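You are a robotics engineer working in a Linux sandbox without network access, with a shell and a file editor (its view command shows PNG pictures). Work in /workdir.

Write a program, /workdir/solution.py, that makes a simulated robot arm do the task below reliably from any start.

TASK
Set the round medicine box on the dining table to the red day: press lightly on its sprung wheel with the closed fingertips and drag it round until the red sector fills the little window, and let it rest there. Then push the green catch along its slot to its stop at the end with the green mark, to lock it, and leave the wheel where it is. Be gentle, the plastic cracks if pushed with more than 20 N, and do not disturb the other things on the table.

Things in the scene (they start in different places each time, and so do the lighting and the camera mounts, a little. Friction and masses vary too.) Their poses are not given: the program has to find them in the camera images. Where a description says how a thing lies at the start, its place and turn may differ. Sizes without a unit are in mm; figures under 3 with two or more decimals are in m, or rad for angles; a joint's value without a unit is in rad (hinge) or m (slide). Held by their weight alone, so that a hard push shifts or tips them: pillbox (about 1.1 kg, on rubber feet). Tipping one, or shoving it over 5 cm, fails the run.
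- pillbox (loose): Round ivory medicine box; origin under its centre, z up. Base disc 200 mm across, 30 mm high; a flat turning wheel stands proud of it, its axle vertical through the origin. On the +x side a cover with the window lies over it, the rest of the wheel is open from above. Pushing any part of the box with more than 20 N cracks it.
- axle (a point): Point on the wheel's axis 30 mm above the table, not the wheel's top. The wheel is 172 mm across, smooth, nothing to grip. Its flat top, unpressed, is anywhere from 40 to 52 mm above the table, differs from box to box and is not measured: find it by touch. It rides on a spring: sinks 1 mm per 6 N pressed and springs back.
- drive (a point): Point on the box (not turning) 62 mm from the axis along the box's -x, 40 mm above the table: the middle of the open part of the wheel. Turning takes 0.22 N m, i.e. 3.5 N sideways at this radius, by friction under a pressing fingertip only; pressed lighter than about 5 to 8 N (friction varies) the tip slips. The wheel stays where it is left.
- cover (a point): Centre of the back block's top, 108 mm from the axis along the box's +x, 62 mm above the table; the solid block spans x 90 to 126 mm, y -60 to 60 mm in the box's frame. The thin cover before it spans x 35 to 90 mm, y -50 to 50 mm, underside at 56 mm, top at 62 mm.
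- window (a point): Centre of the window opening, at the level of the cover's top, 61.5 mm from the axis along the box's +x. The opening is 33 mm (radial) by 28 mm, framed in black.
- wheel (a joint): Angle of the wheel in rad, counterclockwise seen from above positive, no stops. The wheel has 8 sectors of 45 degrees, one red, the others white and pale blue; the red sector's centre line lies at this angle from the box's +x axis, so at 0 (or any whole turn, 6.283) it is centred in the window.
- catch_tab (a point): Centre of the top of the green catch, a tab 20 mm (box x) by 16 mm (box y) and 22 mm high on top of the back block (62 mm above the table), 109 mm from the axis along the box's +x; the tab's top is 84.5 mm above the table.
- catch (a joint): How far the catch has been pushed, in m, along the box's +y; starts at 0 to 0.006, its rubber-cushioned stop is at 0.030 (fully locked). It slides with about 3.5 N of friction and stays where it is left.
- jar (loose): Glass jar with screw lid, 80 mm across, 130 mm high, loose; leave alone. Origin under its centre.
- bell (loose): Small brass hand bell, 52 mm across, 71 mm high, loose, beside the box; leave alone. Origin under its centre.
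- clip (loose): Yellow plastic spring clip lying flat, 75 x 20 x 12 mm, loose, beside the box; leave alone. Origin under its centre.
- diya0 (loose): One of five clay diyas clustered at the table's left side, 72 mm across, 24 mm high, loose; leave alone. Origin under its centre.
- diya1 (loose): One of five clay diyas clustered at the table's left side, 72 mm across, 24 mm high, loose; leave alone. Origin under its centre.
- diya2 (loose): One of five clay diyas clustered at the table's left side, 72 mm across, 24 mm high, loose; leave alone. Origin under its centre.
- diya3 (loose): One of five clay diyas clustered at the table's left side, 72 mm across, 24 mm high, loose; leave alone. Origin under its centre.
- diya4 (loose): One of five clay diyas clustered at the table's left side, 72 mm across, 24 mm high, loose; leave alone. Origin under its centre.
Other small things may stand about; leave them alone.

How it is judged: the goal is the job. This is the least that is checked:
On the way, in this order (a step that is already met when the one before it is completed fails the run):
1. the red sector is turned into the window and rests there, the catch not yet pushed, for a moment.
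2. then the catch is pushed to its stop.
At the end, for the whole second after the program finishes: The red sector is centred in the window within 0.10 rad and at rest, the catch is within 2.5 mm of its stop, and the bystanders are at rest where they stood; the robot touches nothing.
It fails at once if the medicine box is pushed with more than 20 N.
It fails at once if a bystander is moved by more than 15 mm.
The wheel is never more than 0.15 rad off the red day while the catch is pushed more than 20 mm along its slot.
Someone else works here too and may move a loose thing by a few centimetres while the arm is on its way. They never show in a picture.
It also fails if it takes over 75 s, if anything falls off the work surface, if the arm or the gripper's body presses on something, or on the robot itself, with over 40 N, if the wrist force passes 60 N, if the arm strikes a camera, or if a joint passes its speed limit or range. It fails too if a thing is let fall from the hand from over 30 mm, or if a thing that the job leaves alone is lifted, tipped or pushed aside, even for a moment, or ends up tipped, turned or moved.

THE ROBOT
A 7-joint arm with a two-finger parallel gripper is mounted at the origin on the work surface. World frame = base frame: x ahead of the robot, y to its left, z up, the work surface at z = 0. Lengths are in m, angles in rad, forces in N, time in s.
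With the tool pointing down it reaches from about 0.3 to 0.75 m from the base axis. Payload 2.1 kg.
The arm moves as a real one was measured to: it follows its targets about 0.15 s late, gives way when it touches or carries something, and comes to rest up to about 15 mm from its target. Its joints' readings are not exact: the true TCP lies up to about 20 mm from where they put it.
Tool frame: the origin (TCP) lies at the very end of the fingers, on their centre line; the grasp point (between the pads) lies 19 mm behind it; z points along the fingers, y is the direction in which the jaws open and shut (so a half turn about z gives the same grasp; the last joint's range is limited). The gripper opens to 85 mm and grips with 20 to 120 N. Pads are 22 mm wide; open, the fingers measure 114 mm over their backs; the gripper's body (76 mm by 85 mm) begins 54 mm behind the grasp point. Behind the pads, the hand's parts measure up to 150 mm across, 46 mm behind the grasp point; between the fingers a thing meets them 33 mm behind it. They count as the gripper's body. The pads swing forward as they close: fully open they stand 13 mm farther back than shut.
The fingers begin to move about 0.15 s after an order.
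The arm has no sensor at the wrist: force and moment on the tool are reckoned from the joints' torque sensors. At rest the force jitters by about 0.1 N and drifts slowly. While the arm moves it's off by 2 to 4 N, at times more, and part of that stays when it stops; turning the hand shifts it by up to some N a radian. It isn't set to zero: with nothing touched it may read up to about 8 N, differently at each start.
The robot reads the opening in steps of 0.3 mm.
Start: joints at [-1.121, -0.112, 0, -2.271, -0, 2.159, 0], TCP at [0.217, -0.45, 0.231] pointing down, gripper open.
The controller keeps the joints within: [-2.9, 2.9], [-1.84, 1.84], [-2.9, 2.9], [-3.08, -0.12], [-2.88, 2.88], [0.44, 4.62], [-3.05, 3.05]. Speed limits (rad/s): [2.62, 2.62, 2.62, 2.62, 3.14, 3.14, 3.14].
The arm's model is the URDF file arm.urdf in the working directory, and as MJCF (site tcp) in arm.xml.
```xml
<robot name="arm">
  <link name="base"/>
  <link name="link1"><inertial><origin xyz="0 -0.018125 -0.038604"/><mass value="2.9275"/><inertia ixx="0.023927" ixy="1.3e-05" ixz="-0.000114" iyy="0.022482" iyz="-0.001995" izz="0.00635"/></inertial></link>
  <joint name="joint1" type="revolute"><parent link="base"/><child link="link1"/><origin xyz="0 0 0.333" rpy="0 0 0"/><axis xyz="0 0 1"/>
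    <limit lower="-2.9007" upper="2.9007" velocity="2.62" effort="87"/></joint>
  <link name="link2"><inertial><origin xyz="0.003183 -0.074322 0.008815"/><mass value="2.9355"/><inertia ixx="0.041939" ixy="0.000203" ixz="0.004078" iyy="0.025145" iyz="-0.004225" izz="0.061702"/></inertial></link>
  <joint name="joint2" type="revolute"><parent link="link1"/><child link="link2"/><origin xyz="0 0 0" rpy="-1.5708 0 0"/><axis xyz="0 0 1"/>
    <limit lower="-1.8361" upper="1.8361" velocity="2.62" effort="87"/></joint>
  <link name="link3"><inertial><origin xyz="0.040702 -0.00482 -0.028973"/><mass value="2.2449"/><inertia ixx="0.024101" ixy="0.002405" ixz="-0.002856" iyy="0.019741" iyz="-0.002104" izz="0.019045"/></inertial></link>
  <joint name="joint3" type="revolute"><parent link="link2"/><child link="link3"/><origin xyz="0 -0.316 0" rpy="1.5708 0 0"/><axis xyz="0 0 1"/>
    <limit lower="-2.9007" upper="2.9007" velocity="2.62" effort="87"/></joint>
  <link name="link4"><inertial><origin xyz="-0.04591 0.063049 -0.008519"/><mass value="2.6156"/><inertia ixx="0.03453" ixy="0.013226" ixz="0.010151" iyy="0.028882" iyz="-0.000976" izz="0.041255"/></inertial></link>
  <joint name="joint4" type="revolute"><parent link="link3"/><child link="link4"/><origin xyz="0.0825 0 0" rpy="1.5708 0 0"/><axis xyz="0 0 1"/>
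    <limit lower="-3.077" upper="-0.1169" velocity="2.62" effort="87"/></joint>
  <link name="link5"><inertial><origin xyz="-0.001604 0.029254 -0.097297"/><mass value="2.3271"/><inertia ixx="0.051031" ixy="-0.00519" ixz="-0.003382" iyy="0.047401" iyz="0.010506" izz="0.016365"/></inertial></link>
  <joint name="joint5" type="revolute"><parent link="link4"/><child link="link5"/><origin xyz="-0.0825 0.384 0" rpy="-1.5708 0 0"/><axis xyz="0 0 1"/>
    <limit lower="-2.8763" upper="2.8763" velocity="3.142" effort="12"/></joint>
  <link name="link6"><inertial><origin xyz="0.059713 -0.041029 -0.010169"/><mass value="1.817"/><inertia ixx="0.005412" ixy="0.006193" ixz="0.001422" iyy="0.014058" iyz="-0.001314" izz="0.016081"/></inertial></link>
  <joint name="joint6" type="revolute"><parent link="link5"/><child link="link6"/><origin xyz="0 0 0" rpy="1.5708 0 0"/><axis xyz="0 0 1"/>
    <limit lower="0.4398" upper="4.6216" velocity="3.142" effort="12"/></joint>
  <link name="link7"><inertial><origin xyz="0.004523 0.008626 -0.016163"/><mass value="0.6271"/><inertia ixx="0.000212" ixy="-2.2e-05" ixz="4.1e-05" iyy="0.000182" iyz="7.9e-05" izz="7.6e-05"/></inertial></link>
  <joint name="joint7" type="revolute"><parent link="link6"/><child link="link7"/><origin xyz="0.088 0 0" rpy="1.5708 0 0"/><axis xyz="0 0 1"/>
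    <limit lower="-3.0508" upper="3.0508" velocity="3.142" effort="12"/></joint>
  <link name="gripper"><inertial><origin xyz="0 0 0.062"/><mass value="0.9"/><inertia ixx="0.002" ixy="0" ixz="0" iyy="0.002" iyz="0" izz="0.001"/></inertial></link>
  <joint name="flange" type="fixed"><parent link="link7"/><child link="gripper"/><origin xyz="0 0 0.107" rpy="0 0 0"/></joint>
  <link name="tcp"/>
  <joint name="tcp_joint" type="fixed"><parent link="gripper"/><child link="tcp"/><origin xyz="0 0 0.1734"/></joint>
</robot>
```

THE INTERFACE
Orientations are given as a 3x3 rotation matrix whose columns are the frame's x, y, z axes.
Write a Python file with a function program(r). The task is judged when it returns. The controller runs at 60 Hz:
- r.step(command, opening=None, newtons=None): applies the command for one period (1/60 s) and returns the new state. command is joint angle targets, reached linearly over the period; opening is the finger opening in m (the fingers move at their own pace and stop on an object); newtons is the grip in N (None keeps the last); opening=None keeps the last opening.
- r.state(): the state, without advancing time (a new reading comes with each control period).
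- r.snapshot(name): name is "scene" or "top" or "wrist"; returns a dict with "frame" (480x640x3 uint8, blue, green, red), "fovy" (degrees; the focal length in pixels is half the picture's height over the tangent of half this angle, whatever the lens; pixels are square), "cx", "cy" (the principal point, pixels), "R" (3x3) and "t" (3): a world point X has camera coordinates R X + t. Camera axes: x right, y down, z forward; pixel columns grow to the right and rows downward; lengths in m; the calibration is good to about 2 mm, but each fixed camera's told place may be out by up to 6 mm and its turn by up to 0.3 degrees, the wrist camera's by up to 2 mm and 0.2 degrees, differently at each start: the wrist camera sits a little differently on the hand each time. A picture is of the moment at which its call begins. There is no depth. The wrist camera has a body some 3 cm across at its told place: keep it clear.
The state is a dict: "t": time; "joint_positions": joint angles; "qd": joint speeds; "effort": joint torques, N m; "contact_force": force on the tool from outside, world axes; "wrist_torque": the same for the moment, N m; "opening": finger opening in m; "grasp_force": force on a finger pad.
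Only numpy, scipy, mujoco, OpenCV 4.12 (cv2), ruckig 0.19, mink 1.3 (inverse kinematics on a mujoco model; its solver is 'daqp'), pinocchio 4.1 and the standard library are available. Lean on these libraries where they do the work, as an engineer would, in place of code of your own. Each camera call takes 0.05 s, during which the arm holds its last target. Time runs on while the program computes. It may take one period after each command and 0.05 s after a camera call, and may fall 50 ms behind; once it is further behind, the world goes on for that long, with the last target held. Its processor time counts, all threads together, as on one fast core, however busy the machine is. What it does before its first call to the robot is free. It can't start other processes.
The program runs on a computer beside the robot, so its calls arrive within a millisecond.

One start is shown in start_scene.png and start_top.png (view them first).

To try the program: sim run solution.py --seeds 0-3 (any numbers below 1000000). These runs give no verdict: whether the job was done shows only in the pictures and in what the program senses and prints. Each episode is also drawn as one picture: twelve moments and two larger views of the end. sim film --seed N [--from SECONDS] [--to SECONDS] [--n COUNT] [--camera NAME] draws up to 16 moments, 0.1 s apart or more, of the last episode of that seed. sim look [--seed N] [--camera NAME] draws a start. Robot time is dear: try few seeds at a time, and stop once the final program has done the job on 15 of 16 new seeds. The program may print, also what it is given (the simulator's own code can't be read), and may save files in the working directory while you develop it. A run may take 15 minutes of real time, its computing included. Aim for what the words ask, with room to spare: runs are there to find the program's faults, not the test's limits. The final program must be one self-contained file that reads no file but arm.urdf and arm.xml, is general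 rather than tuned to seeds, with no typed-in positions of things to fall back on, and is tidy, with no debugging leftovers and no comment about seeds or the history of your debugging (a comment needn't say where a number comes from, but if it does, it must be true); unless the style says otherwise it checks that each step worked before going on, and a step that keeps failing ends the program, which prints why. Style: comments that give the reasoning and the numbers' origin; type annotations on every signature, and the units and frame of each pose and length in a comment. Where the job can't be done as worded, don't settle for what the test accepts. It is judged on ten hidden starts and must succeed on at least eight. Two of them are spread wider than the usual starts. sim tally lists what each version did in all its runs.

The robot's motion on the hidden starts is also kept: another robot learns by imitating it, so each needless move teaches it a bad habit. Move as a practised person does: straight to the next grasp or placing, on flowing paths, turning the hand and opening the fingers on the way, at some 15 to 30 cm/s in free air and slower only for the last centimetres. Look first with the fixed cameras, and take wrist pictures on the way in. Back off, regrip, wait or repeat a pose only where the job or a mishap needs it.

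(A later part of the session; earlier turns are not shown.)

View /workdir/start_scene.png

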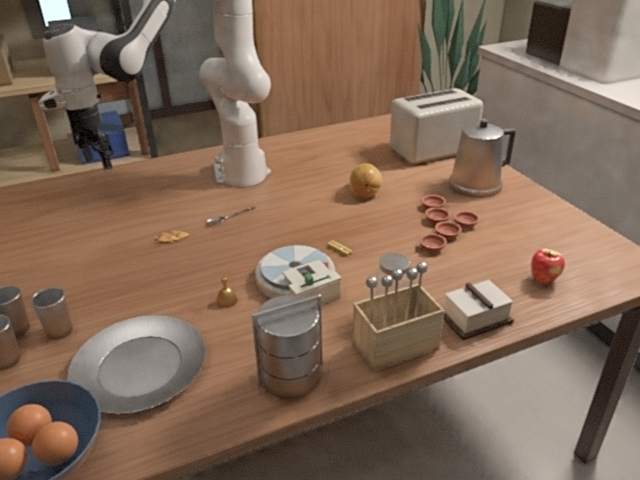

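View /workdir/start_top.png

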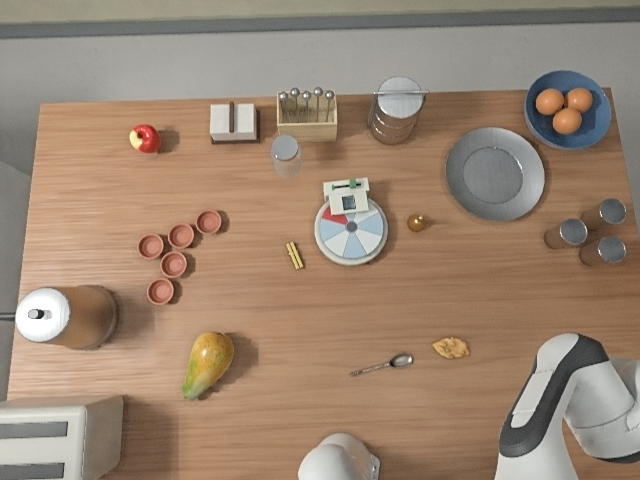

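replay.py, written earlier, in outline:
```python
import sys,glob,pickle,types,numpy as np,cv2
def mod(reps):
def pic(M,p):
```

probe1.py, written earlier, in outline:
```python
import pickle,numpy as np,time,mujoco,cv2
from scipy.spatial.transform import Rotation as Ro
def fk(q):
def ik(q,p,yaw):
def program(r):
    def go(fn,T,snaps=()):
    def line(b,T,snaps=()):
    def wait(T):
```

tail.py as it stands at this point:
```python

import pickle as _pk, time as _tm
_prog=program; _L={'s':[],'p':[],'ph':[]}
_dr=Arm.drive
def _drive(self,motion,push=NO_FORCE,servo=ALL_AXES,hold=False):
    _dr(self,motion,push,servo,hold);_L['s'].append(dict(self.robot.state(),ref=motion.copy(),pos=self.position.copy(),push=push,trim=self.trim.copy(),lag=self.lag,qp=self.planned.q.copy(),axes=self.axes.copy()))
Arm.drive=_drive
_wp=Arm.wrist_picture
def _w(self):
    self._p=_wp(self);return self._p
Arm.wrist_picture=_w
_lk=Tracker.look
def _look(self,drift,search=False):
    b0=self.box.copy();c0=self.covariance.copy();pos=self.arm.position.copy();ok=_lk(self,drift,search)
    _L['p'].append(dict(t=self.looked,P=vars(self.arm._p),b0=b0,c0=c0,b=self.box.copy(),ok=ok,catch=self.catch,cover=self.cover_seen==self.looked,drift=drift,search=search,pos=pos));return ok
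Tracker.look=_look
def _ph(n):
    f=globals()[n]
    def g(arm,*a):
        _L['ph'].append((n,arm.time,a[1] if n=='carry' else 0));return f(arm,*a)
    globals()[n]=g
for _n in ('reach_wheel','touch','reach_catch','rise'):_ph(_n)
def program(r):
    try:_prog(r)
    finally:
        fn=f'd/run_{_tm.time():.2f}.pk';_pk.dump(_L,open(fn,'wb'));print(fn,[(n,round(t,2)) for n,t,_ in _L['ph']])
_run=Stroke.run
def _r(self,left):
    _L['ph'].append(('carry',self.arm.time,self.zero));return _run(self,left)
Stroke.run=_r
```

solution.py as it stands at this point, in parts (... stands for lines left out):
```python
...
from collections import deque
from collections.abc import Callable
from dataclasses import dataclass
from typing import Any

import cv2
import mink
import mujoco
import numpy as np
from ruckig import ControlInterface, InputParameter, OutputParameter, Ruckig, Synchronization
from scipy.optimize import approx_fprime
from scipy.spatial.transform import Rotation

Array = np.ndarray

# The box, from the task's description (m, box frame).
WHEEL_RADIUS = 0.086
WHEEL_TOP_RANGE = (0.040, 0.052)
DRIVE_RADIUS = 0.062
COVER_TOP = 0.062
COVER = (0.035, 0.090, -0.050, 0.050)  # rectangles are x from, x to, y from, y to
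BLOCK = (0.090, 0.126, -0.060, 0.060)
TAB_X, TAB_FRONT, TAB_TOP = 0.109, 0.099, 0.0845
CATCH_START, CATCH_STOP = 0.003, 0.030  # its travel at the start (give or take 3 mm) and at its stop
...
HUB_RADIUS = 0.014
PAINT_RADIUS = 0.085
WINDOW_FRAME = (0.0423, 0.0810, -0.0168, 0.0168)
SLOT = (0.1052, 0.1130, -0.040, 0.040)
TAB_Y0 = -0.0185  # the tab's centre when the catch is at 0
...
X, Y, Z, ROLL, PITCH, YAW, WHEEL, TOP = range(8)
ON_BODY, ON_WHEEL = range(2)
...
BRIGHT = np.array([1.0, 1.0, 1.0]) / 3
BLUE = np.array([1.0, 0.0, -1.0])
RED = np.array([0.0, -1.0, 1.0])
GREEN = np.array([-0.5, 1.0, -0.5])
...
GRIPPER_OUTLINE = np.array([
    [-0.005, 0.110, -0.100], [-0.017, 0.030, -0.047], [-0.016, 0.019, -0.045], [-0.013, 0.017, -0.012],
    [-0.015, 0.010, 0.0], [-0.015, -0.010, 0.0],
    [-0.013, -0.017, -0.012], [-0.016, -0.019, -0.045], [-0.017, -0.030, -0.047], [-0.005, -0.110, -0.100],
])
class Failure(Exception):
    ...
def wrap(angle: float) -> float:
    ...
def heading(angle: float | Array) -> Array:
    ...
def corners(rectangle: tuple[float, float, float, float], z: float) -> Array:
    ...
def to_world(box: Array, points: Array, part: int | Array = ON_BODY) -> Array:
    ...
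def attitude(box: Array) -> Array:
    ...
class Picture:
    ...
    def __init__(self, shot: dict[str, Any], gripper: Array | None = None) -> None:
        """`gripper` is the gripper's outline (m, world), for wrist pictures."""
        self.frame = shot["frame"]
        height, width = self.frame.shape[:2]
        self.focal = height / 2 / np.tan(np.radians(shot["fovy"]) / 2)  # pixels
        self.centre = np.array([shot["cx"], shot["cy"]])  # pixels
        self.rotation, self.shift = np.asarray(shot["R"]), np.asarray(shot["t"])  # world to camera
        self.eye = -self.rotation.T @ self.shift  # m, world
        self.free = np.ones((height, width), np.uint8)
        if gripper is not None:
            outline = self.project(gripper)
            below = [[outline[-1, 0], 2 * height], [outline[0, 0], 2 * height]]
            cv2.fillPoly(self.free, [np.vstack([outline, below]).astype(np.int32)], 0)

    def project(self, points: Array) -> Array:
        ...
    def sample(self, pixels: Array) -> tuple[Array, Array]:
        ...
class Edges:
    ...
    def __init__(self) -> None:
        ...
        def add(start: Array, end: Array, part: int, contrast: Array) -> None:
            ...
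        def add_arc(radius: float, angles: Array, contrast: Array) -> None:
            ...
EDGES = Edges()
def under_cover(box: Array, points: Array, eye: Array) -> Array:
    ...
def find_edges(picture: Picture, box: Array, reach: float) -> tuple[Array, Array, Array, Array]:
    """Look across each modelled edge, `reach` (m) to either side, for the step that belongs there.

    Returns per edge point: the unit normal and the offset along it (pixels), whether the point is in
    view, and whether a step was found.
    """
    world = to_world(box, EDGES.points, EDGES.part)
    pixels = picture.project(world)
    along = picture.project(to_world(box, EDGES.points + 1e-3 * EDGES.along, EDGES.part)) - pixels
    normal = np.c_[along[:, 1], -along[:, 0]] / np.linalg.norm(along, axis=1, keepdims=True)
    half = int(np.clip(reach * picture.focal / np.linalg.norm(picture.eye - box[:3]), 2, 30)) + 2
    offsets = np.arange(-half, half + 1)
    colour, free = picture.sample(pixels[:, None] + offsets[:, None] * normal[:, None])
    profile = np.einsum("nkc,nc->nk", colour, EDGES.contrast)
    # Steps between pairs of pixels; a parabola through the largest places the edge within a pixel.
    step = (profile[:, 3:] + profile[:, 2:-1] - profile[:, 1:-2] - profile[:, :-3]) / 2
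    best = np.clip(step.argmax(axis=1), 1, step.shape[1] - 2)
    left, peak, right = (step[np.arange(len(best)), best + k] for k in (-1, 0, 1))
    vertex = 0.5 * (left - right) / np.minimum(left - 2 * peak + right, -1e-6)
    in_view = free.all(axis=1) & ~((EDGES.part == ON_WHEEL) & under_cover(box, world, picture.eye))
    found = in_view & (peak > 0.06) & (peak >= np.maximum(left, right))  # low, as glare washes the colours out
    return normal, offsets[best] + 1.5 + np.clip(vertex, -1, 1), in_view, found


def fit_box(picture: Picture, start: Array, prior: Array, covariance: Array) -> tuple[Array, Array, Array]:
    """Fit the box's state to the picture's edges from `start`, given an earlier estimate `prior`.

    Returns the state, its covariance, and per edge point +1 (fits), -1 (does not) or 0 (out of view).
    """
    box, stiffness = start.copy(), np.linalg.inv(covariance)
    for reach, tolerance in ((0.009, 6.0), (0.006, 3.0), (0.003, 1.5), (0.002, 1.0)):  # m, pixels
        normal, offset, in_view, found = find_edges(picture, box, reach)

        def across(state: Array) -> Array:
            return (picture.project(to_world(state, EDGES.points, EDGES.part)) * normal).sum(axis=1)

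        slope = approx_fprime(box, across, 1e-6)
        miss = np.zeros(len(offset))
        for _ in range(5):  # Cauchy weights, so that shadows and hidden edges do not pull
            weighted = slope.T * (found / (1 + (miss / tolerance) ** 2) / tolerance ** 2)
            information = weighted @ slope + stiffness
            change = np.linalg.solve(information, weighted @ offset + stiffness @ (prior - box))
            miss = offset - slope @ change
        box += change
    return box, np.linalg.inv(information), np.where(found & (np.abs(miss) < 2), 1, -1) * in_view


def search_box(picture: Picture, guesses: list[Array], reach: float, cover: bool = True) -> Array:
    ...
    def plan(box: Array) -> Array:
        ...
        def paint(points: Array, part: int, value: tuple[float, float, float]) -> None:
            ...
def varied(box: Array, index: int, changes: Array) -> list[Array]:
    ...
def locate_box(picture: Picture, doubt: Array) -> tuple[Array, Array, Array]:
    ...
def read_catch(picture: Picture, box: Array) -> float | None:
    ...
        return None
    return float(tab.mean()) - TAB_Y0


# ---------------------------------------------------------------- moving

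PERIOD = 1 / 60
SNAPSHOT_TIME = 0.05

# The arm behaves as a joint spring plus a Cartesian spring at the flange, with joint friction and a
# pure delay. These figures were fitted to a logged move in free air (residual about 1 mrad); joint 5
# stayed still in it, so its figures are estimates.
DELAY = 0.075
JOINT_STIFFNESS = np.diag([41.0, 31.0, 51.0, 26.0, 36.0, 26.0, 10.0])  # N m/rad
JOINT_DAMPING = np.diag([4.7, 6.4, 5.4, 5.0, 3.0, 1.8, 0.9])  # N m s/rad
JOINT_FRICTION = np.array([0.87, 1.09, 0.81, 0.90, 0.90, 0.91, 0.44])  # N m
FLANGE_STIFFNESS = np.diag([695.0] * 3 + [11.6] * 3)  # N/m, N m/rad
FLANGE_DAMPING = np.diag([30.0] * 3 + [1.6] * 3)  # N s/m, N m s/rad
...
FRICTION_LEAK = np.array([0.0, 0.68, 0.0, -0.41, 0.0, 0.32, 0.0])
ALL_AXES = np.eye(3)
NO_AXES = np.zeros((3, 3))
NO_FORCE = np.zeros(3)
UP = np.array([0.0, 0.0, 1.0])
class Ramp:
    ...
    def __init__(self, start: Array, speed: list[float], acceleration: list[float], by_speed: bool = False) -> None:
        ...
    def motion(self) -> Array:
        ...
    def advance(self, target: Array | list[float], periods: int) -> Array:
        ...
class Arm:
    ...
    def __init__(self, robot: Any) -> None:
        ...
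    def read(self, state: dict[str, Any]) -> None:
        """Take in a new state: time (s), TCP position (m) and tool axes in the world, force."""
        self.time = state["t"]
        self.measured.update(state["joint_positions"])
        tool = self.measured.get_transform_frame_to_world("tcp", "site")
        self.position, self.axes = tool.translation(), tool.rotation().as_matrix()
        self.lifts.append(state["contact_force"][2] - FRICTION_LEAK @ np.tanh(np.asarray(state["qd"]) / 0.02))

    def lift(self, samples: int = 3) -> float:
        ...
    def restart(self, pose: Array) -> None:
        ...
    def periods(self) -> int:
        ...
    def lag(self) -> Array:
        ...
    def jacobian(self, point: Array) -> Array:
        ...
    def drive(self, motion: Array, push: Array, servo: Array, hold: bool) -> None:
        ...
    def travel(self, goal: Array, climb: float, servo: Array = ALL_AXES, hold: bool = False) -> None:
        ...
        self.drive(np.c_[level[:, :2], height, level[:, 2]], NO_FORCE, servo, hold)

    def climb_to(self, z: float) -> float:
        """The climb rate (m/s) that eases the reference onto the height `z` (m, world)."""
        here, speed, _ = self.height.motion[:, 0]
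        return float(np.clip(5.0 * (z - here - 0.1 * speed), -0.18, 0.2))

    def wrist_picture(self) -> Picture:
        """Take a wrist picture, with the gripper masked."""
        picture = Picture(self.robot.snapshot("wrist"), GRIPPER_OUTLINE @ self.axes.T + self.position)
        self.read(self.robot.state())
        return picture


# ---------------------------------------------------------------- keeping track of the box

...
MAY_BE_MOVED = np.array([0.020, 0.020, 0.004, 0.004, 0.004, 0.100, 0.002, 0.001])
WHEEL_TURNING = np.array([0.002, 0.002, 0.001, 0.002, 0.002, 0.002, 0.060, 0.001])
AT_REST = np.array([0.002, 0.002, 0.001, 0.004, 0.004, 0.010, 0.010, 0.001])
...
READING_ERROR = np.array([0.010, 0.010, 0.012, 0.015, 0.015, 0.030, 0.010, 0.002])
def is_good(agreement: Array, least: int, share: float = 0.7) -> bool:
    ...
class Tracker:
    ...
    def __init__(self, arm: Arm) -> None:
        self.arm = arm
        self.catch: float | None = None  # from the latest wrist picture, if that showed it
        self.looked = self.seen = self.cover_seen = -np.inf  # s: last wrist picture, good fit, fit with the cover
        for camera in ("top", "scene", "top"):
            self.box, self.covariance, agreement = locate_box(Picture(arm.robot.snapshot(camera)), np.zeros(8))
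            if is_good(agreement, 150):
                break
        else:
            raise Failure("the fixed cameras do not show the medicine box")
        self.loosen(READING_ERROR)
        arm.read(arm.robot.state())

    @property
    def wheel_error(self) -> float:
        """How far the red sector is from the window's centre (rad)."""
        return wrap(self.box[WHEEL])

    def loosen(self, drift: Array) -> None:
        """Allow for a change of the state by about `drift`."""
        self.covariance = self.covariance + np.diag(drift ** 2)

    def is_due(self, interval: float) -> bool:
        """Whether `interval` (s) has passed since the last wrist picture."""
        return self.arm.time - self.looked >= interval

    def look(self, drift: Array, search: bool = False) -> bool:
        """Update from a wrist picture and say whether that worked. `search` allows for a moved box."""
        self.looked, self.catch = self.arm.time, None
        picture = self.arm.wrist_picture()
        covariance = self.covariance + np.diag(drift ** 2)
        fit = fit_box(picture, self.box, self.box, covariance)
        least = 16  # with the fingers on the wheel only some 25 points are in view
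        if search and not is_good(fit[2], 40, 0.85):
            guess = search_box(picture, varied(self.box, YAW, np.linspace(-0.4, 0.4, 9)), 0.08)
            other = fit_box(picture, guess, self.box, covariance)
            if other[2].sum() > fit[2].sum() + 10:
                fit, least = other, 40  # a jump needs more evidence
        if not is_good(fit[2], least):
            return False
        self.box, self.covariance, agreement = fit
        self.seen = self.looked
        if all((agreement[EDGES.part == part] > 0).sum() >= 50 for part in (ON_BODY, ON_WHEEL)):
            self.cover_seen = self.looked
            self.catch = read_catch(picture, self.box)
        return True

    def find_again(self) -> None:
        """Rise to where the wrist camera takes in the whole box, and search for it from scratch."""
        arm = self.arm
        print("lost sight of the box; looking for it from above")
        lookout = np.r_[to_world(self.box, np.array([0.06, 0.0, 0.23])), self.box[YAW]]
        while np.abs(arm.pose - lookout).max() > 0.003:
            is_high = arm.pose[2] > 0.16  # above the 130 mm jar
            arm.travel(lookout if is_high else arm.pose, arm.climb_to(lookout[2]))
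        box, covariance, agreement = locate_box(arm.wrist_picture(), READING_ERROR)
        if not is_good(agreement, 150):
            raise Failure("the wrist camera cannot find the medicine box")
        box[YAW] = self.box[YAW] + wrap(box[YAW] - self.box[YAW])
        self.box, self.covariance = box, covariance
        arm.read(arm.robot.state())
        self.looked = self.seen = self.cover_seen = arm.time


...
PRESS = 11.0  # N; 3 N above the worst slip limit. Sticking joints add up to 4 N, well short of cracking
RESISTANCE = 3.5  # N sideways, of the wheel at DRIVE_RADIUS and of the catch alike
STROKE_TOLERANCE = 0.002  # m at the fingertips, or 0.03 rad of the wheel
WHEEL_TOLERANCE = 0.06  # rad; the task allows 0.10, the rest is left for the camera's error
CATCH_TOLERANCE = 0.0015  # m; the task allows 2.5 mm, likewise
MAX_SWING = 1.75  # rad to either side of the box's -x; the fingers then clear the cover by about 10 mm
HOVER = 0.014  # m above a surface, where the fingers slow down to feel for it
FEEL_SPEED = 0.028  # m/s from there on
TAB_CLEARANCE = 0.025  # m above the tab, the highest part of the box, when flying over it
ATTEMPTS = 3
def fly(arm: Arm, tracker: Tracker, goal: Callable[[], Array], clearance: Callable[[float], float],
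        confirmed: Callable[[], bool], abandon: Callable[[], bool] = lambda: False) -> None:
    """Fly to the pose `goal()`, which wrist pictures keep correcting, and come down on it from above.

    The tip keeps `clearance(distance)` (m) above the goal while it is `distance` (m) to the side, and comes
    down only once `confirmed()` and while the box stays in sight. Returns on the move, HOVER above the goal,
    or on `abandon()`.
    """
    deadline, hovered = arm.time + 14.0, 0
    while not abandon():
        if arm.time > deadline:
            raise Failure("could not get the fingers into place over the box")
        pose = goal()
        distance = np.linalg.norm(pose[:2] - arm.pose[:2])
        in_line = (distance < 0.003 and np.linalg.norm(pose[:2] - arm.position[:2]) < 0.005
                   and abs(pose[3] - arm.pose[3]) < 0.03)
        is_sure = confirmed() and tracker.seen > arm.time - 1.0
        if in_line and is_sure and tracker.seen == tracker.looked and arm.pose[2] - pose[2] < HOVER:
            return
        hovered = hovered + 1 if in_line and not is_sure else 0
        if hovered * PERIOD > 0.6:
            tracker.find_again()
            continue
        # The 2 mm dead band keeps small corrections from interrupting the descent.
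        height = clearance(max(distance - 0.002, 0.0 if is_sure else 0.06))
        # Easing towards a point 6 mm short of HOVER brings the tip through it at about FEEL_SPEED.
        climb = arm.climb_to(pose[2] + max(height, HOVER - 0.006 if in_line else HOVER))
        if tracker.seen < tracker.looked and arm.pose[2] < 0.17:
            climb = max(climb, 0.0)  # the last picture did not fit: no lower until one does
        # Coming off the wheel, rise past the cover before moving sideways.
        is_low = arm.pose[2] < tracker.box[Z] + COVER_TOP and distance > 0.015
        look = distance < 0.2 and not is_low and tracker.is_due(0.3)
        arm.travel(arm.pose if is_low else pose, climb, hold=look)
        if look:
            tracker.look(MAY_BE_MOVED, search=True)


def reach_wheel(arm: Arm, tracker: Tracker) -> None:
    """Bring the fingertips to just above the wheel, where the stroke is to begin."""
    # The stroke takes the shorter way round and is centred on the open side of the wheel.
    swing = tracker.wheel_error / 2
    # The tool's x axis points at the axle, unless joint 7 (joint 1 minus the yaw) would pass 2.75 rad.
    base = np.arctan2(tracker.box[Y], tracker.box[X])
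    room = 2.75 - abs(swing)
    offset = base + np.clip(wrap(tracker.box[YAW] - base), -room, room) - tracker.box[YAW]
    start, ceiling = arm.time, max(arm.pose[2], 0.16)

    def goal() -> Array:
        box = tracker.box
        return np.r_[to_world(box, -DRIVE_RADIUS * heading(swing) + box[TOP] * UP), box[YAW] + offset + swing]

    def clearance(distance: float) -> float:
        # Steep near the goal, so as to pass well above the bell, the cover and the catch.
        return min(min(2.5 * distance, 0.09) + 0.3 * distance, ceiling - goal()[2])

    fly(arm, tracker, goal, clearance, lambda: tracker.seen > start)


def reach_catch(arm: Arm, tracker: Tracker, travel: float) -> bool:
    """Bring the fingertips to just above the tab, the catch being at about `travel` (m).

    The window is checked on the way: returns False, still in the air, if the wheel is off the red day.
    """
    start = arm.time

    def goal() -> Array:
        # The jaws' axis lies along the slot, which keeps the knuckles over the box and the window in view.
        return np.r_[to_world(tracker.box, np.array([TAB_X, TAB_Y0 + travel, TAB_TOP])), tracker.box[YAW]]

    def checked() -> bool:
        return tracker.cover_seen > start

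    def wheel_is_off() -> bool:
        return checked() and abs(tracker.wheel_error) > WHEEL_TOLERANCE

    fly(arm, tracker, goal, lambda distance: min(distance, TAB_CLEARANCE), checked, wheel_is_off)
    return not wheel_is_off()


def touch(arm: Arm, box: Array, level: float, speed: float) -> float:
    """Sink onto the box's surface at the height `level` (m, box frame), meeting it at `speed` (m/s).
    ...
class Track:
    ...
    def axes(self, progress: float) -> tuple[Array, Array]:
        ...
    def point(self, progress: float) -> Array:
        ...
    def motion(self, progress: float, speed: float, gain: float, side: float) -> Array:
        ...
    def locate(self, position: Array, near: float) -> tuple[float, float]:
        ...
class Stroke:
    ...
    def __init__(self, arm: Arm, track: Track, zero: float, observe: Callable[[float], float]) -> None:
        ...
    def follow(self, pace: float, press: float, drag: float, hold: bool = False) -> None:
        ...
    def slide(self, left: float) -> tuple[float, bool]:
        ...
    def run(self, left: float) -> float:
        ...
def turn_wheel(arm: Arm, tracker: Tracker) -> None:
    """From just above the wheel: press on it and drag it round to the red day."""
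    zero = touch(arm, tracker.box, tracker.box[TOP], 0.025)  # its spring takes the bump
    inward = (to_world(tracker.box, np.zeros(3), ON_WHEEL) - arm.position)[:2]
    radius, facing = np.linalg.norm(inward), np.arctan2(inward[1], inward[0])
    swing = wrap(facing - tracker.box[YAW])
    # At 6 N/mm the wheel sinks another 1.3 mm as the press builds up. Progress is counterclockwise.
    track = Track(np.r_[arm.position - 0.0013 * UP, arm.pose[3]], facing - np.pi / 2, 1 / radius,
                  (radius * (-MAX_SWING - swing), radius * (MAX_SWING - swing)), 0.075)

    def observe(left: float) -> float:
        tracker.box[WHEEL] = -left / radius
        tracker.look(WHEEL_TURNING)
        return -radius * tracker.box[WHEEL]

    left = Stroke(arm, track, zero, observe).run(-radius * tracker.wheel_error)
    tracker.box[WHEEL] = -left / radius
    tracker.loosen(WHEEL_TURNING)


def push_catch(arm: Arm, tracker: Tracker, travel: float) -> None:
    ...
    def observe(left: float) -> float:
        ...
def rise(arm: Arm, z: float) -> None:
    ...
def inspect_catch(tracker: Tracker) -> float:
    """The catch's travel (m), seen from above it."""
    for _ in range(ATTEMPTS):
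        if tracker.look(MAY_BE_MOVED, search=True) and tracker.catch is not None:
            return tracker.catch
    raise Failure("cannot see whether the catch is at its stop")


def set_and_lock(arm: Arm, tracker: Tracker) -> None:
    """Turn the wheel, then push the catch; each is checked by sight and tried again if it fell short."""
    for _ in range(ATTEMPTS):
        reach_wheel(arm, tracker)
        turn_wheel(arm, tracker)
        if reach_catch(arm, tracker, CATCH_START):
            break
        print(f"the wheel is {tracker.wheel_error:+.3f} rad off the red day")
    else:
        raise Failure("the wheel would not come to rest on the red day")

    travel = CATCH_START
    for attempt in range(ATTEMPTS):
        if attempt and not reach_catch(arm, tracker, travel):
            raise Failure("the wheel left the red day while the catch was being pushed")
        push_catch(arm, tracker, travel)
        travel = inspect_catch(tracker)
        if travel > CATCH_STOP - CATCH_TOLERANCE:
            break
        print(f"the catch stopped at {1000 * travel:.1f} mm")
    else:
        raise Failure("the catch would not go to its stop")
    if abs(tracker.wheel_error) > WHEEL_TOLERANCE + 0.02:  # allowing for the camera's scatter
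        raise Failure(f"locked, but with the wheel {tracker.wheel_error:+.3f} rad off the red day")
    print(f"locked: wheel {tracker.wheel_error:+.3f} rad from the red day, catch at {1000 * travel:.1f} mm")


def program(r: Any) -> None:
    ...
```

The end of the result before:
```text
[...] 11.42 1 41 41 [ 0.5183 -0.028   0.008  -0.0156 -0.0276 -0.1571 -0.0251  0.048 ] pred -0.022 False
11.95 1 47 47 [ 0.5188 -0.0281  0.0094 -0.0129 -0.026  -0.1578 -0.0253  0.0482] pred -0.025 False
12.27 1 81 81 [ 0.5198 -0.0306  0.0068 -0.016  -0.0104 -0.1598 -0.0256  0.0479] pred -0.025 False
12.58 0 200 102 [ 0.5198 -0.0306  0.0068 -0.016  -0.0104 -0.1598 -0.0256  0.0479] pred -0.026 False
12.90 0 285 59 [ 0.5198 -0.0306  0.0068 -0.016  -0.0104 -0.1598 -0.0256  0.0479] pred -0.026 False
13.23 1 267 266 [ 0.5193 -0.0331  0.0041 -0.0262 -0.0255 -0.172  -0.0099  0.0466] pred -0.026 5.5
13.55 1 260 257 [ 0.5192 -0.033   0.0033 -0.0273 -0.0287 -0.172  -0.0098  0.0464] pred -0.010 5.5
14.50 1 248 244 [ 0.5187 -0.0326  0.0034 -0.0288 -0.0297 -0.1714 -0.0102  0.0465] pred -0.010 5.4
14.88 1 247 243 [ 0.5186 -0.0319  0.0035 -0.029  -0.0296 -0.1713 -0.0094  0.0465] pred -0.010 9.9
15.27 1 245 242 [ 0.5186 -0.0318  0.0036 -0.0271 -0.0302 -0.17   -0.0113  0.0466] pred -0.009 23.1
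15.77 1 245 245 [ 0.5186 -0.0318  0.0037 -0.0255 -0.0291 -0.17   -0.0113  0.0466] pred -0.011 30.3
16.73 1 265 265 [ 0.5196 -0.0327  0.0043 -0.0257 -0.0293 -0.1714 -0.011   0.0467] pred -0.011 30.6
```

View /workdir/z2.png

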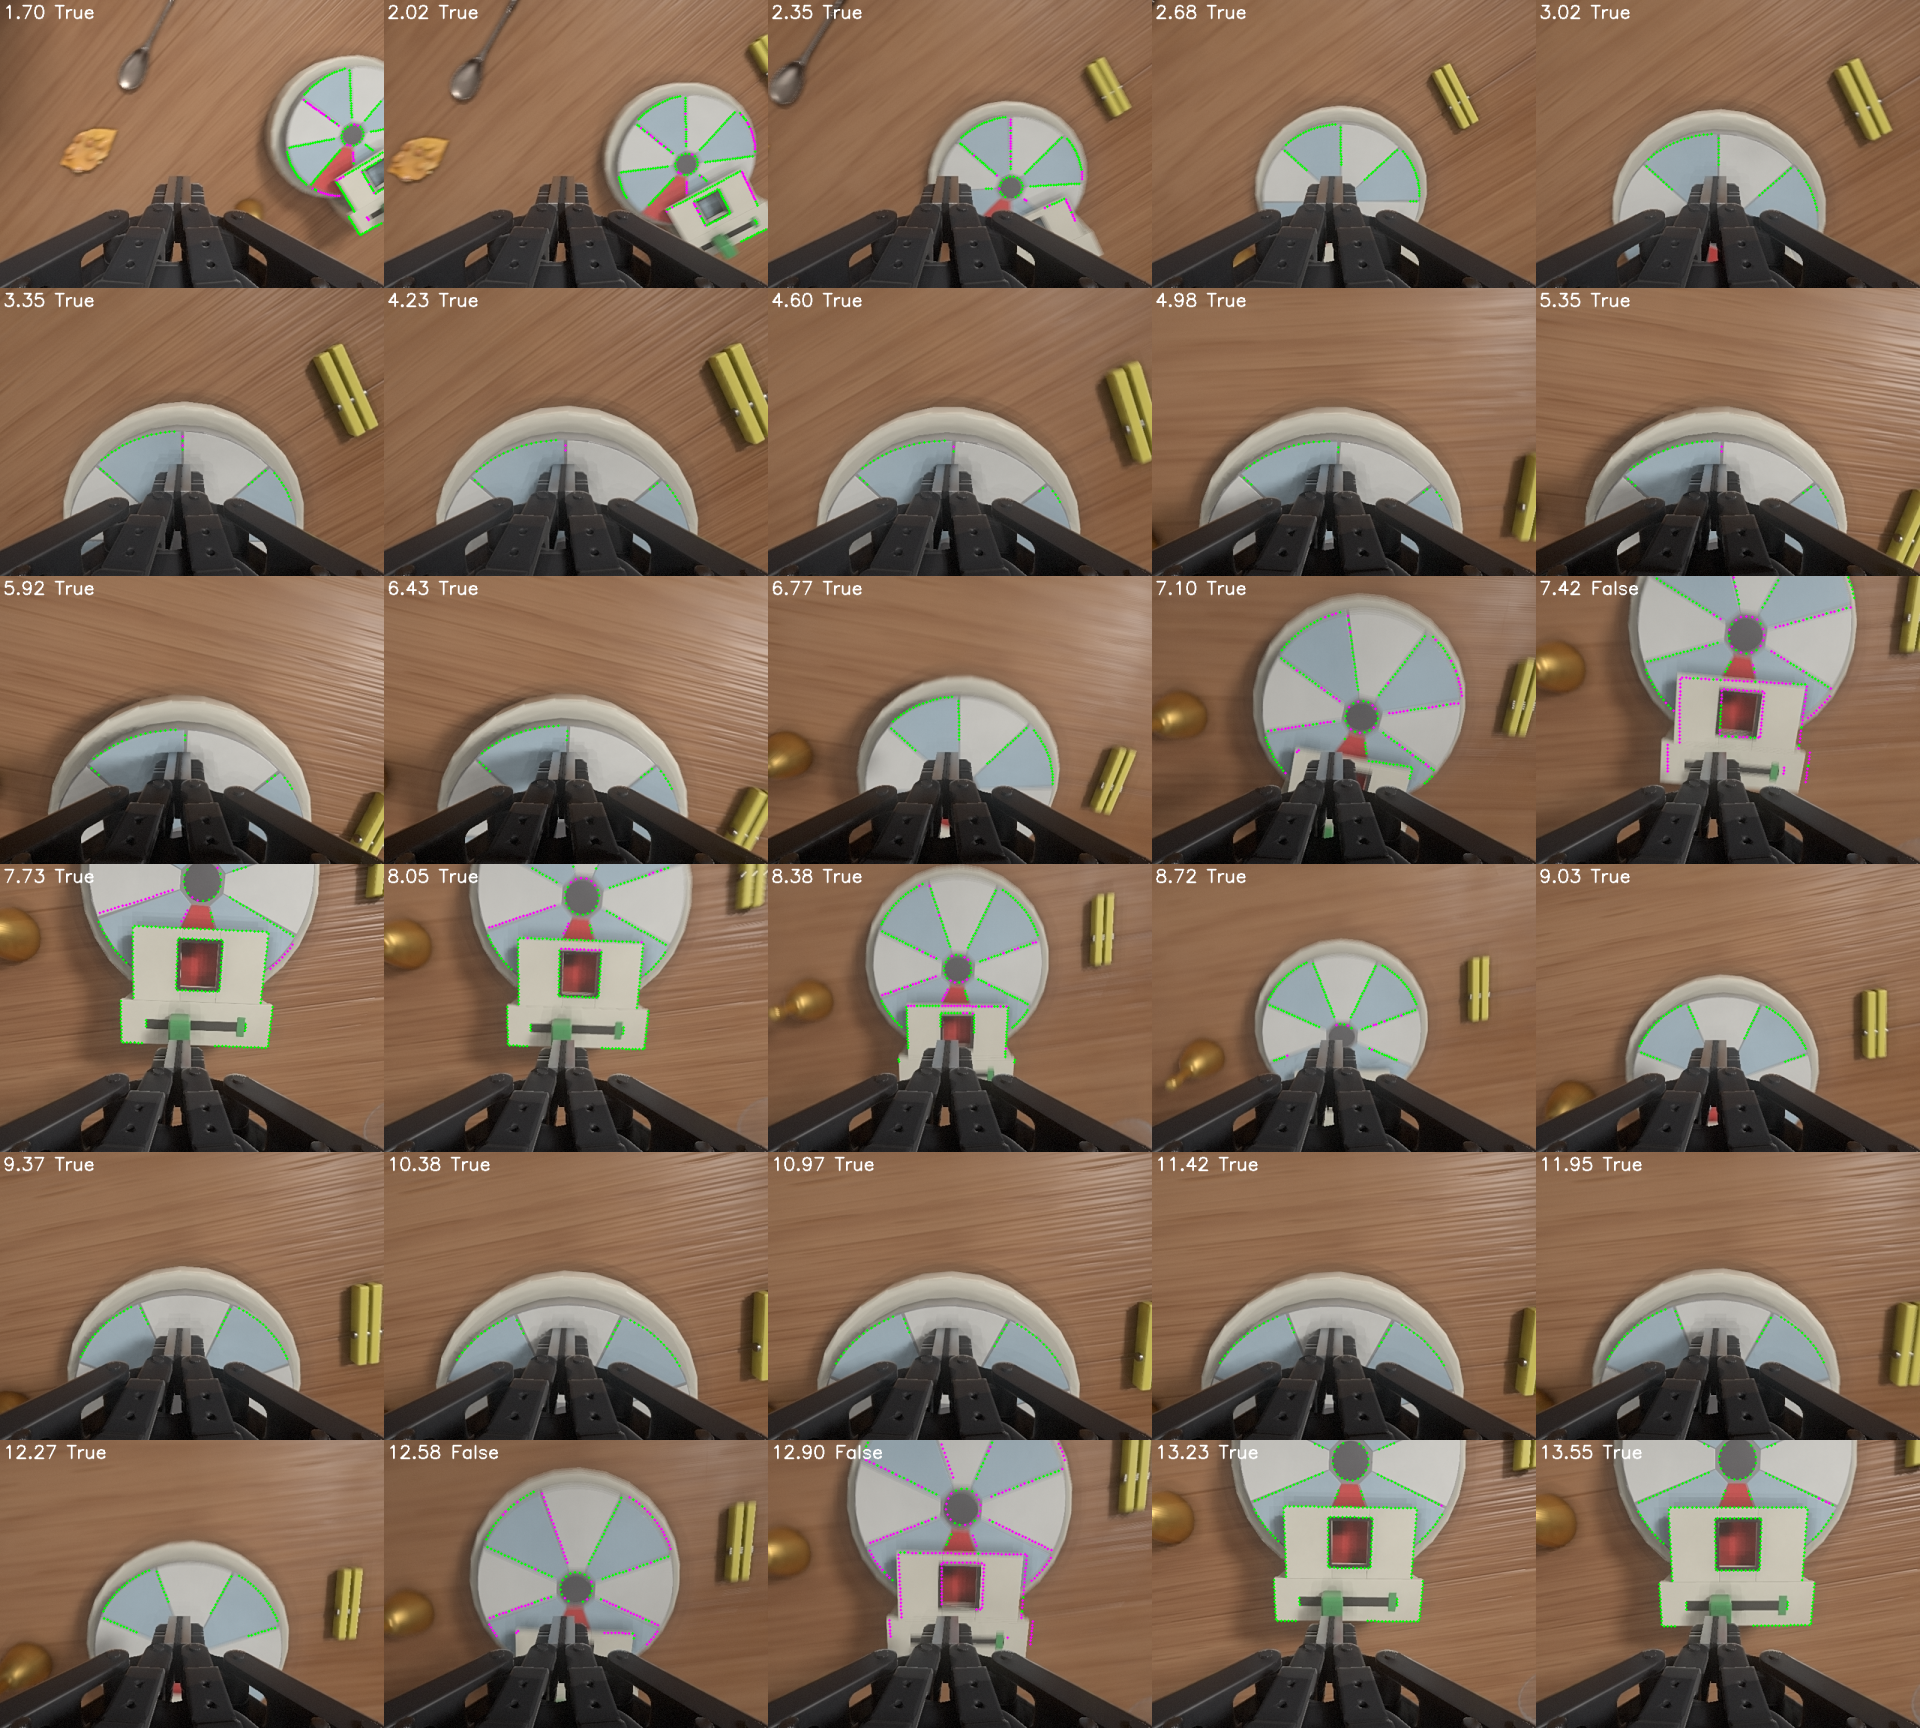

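```bash
cd /workdir; python - <<'E'
s=open('solution.py').read()
def rep(a,b):
    global s
    assert s.count(a)==1,a
    s=s.replace(a,b)
rep("        self.free = np.ones((height, width), np.uint8)\n","        self.blur = 0.0  # pixels by which motion may smear an edge to either side\n        self.free = np.ones((height, width), np.uint8)\n")
rep("2, 30)) + 2\n","2, 30) + picture.blur) + 2\n")
rep("""    # Steps between pairs""","""    smoothing = 0.3 + picture.blur / 2  # pixels; a smeared edge is a ramp, whose middle only shows when smoothed
    profile = gaussian_filter1d(profile, smoothing, axis=1, mode="nearest")
    # Steps between pairs""")
rep("""    found = in_view & (peak > 0.06) & (peak >= np.maximum(left, right))  # low, as glare washes the colours out
""","""    faintest = 0.06 / (1 + picture.blur / 3)  # low, as glare washes the colours out
    found = in_view & (peak > faintest) & (peak >= np.maximum(left, right))
""")
rep("        normal, offset, in_view, found = find_edges(picture, box, reach)\n","        normal, offset, in_view, found = find_edges(picture, box, reach)\n        tolerance = np.hypot(tolerance, picture.blur)\n")
rep("    return box, np.linalg.inv(information), np.where(found & (np.abs(miss) < 2), 1, -1) * in_view","    fits = found & (np.abs(miss) < 2 + picture.blur / 3)  # pixels\n    return box, np.linalg.inv(information), np.where(fits, 1, -1) * in_view")
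rep("from scipy.optimize","from scipy.ndimage import gaussian_filter1d\nfrom scipy.optimize")
rep("SNAPSHOT_TIME = 0.05\n","SNAPSHOT_TIME = 0.05\nEXPOSURE = 0.025  # s in dim light, judged from the smear in wrist pictures\n")
rep("        self.time = state[\"t\"]\n","        self.time, self.rates = state[\"t\"], np.asarray(state[\"qd\"])\n")
rep("np.tanh(np.asarray(state[\"qd\"]) / 0.02)","np.tanh(self.rates / 0.02)")
rep("time (s), TCP position (m) and tool axes in the world, force.","time (s), joint speeds, TCP position (m) and tool axes in the world, force.")
rep('''    def wrist_picture(self) -> Picture:
        """Take a wrist picture, with the gripper masked."""
        picture = Picture(self.robot.snapshot("wrist"), GRIPPER_OUTLINE @ self.axes.T + self.position)
''','''    def wrist_picture(self, subject: Array) -> Picture:
        """Take a wrist picture of something at `subject` (m, world), with the gripper masked."""
        picture = Picture(self.robot.snapshot("wrist"), GRIPPER_OUTLINE @ self.axes.T + self.position)
        passing = np.linalg.norm(self.jacobian(subject)[:3] @ self.rates)  # m/s
        picture.blur = passing * EXPOSURE / 2 * picture.focal / np.linalg.norm(picture.eye - subject)
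''')
rep("picture = self.arm.wrist_picture()","picture = self.arm.wrist_picture(self.box[:3])")
rep("arm.wrist_picture(), READING","arm.wrist_picture(self.box[:3]), READING")
rep("""        if all((agreement[EDGES.part == part] > 0).sum() >= 50 for part in (ON_BODY, ON_WHEEL)):
""","""        # Only a sharp picture of both the cover and the wheel counts as a check.
        if picture.blur < 2 and all(is_good(agreement[EDGES.part == part], 50) for part in (ON_BODY, ON_WHEEL)):
""")
rep("s: last wrist picture, good fit, fit with the cover","s: last wrist picture, good fit, check")
s=s.replace("cover_seen","checked")
rep("""        confirmed: Callable[[], bool], abandon: Callable[[], bool] = lambda: False) -> None:""","""        drift: Array, ready: Callable[[], bool] = lambda: True, abandon: Callable[[], bool] = lambda: False) -> None:""")
rep("""down only once `confirmed()` and while the box stays in sight. Returns on the move, HOVER above the goal,
    or on `abandon()`.""","""down only while the box is in sight. Returns on the move, HOVER above the goal, once `ready()`; or at once
    on `abandon()`. `drift` is for `Tracker.look`.""")
rep("    deadline, hovered = arm.time + 14.0, 0","    start, hovered = arm.time, 0")
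rep("arm.time > deadline","arm.time > start + 14.0")
rep("""        is_sure = confirmed() and tracker.seen > arm.time - 1.0
        if in_line and is_sure and tracker.seen == tracker.looked and arm.pose[2] - pose[2] < HOVER:
            return
        hovered = hovered + 1 if in_line and not is_sure else 0
        if hovered * PERIOD > 0.6:
            tracker.find_again()
""","""        in_sight = tracker.seen > max(start, arm.time - 1.0)
        may_land = in_line and in_sight and tracker.seen == tracker.looked and ready()
        if may_land and arm.pose[2] - pose[2] < HOVER:
            return
        hovered = hovered + 1 if in_line and not may_land else 0
        if hovered * PERIOD > 1.5:
            tracker.find_again()
""")
rep("0.0 if is_sure else 0.06","0.0 if in_sight else 0.06")
rep("HOVER - 0.006 if in_line else HOVER","HOVER - 0.006 if may_land else HOVER")
rep("tracker.look(MAY_BE_MOVED, search=True)\n\n\ndef reach_wheel","tracker.look(drift, search=True)\n\n\ndef reach_wheel")
rep("    start, ceiling = arm.time, max(arm.pose[2], 0.16)","    ceiling = max(arm.pose[2], 0.16)  # m, world")
rep("clearance, lambda: tracker.seen > start)","clearance, MAY_BE_MOVED)")
rep("    def checked() -> bool:","    def is_checked() -> bool:");rep("return checked() and","return is_checked() and")
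rep("    fly(arm, tracker, goal, lambda distance: min(distance, TAB_CLEARANCE), checked, wheel_is_off)","""    # The wheel's angle is left loose in every picture, so that the check does not inherit an earlier error.
    drift = np.maximum(MAY_BE_MOVED, WHEEL_TURNING)
    fly(arm, tracker, goal, lambda distance: min(distance, TAB_CLEARANCE), drift, is_checked, wheel_is_off)""")
rep("    tracker.box[WHEEL] = -left / radius\n    tracker.loosen(WHEEL_TURNING)\n","    tracker.box[WHEEL] = -left / radius\n")
rep("""        self.loosen(READING_ERROR)
""","""        self.covariance += np.diag(READING_ERROR ** 2)
""")
rep('''    def loosen(self, drift: Array) -> None:
        """Allow for a change of the state by about `drift`."""
        self.covariance = self.covariance + np.diag(drift ** 2)

''','')
rep('''say whether that worked. `search` allows for a moved box."""''','''say whether that worked.

        `drift` is how far the state may have changed since the last one; `search` allows for a moved box.
        """''')
open('solution.py','w').write(s)
E
sed -i 's/def _w(self):/def _w(self,x):/; s/_wp(self);/_wp(self,x);/; s/cover_seen/checked/' tail.py
cat > replay2.py <<'E'
from replay import *
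from probe1 import fk
M=mod([]);np.set_printoptions(precision=3,suppress=True,linewidth=170)
for L in Ls[-12:]:
    S=L['s'];t=np.array([s['t'] for s in S]);ph=L['ph'];T=M.Tracker.__new__(M.Tracker);T.checked=-1
    a=[i for i,x in enumerate(ph) if x[0]=='reach_catch'][0]
    for t0,t1,dr in ((0,ph[1][1],M.MAY_BE_MOVED),(ph[a][1],ph[a+1][1]+.05,np.maximum(M.MAY_BE_MOVED,M.WHEEL_TURNING))):
        ps=[p for p in L['p'] if t0<p['t']<t1];T.box=ps[0]['b0'].copy();T.covariance=ps[0]['c0'];o=[]
        for p in ps:
            s=S[np.argmin(abs(t-p['t']))];x,R,J=fk(s['joint_positions']);v=J@s['qd'];P=pic(M,p);P.blur=np.linalg.norm(v[:3]+np.cross(v[3:],T.box[:3]-x))*.0125*P.focal/np.linalg.norm(P.eye-T.box[:3])
            T.arm=types.SimpleNamespace(time=p['t'],wrist_picture=lambda _:P);ok=T.look(dr,True);o.append(f"{'' if ok else 'X'}b{P.blur:.1f} {M.wrap(T.box[6]):+.3f}{'*' if T.checked==p['t'] else ''}")
        print(' | '.join(o),' was',f"{M.wrap(ps[-1]['b'][6]):+.3f}",(T.box-ps[-1]['b'])[:3]*1e3)
E
python replay2.py;  awk 'length>120{print FNR}' solution.py
```

```text
b3.9 -2.623 | b4.3 -2.622 | b3.9 -2.622 | b3.3 -2.622 | b1.8 -2.620  was -2.614 [0.129 0.344 0.296]
b2.7 +0.000 | b3.3 +0.011 | b4.0 +0.013 | b4.2 +0.004 | b1.2 +0.005*  was +0.010 [0.191 0.407 0.117]
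b3.3 -2.654 | b3.8 -2.655 | b3.6 -2.656 | b3.2 -2.657 | b1.6 -2.657  was -2.658 [-0.054  0.042 -0.005]
b2.3 +0.000 | b3.4 +0.014 | b3.9 +0.010 | b4.4 +0.007 | b1.3 +0.008*  was +0.009 [-0.028  0.099  0.148]
b4.2 +0.948 | b4.4 +0.948 | b4.1 +0.948 | b3.0 +0.948 | b1.9 +0.948  was +0.956 [ 0.074  0.594 -1.456]
b2.5 +0.018 | b3.0 +0.020 | b4.4 +0.060 | b3.8 +0.069  was +0.066 [-0.441 -0.872  0.478]
b3.5 -0.759 | b4.2 -0.760 | b3.8 -0.760 | b3.2 -0.760 | b1.6 -0.759  was -0.760 [ 0.641  0.422 -3.748]
b2.8 -0.008 | b3.5 -0.008 | b4.7 -0.018 | b3.2 -0.003  was -0.003 [0.219 0.833 0.142]
b3.5 +2.161 | b3.8 +2.161 | b3.9 +2.161 | b3.1 +2.163 | b2.3 +2.163  was +2.160 [-6.004  3.314  1.005]
b2.3 -0.009 | b3.8 -0.010 | b4.9 -0.047 | b4.1 -0.036 | b0.8 -0.033*  was -0.033 [-0.143  0.076  0.301]
b3.1 -1.338 | b3.4 -1.335 | b3.8 -1.335 | b3.0 -1.336 | b2.6 -1.336 | b0.9 -1.336  was -1.346 [0.671 0.633 2.967]
b1.8 +0.003 | b3.6 +0.011 | b4.9 -0.001 | b3.2 -0.003  was +0.002 [-1.386  0.521  1.285]
Xb3.3 -2.085 | Xb3.7 -2.085 | Xb4.8 -2.085 | Xb1.8 -2.085 | Xb0.1 -2.085 | Xb0.0 -2.085 | Xb2.9 -2.085 | Xb0.7 -2.085 | Xb1.0 -2.085 | Xb2.4 -2.085 | Xb2.0 -2.085 | Xb0.5 -2.085  was -2.087 [-95.281  80.003  -3.413]
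b1.5 -0.021 | b3.8 -0.022 | b5.6 -0.030 | b2.8 -0.029 | b0.6 -0.029*  was -0.029 [-0.321  0.02   0.588]
b3.8 -3.081 | b4.3 -3.081 | b3.7 -3.083 | b3.3 -3.085 | b1.1 -3.084  was -3.082 [ 0.724  0.082 -1.152]
b2.8 +0.012 | b3.0 +0.016 | b3.5 +0.018 | b3.8 +0.010 | b3.1 +0.011  was +0.018 [ 0.277  0.838 -0.516]
Xb3.8 +2.409 | Xb3.8 +2.409 | b3.8 +2.409 | b3.1 +2.403 | b2.5 +2.403 | b1.0 +2.403  was +2.406 [-0.473  0.373  1.035]
b3.1 -0.006 | b3.7 -0.024 | b4.3 -0.028 | b4.6 -0.002 | b0.5 +0.002*  was -0.001 [-0.108  0.003  0.184]
b3.5 +1.419 | b4.2 +1.420 | b4.1 +1.420 | b3.2 +1.420 | b1.6 +1.420  was +1.414 [-0.108 -0.617  0.891]
b1.6 +0.007 | b3.4 +0.003 | b4.7 -0.004 | b3.7 +0.004  was +0.005 [ 0.408  0.432 -1.126]
b3.3 -2.085 | b3.8 -2.086 | b3.7 -2.087 | b3.2 -2.087 | b1.3 -2.088  was -2.089 [-0.072 -0.08  -1.358]
b2.2 -0.007 | b3.6 -0.007 | b5.0 -0.000 | b3.2 -0.001  was -0.002 [-0.165 -0.115  0.217]
b3.2 -0.816 | b3.5 -0.818 | b3.8 -0.819 | b3.2 -0.819 | b2.5 -0.819 | b0.8 -0.819  was -0.810 [ 0.685  0.414 -1.739]
b2.5 -0.016 | b3.1 -0.020 | b4.4 -0.067 | b3.4 -0.041 | b0.1 -0.040*  was -0.069 [-0.052 -0.803  0.208]
```

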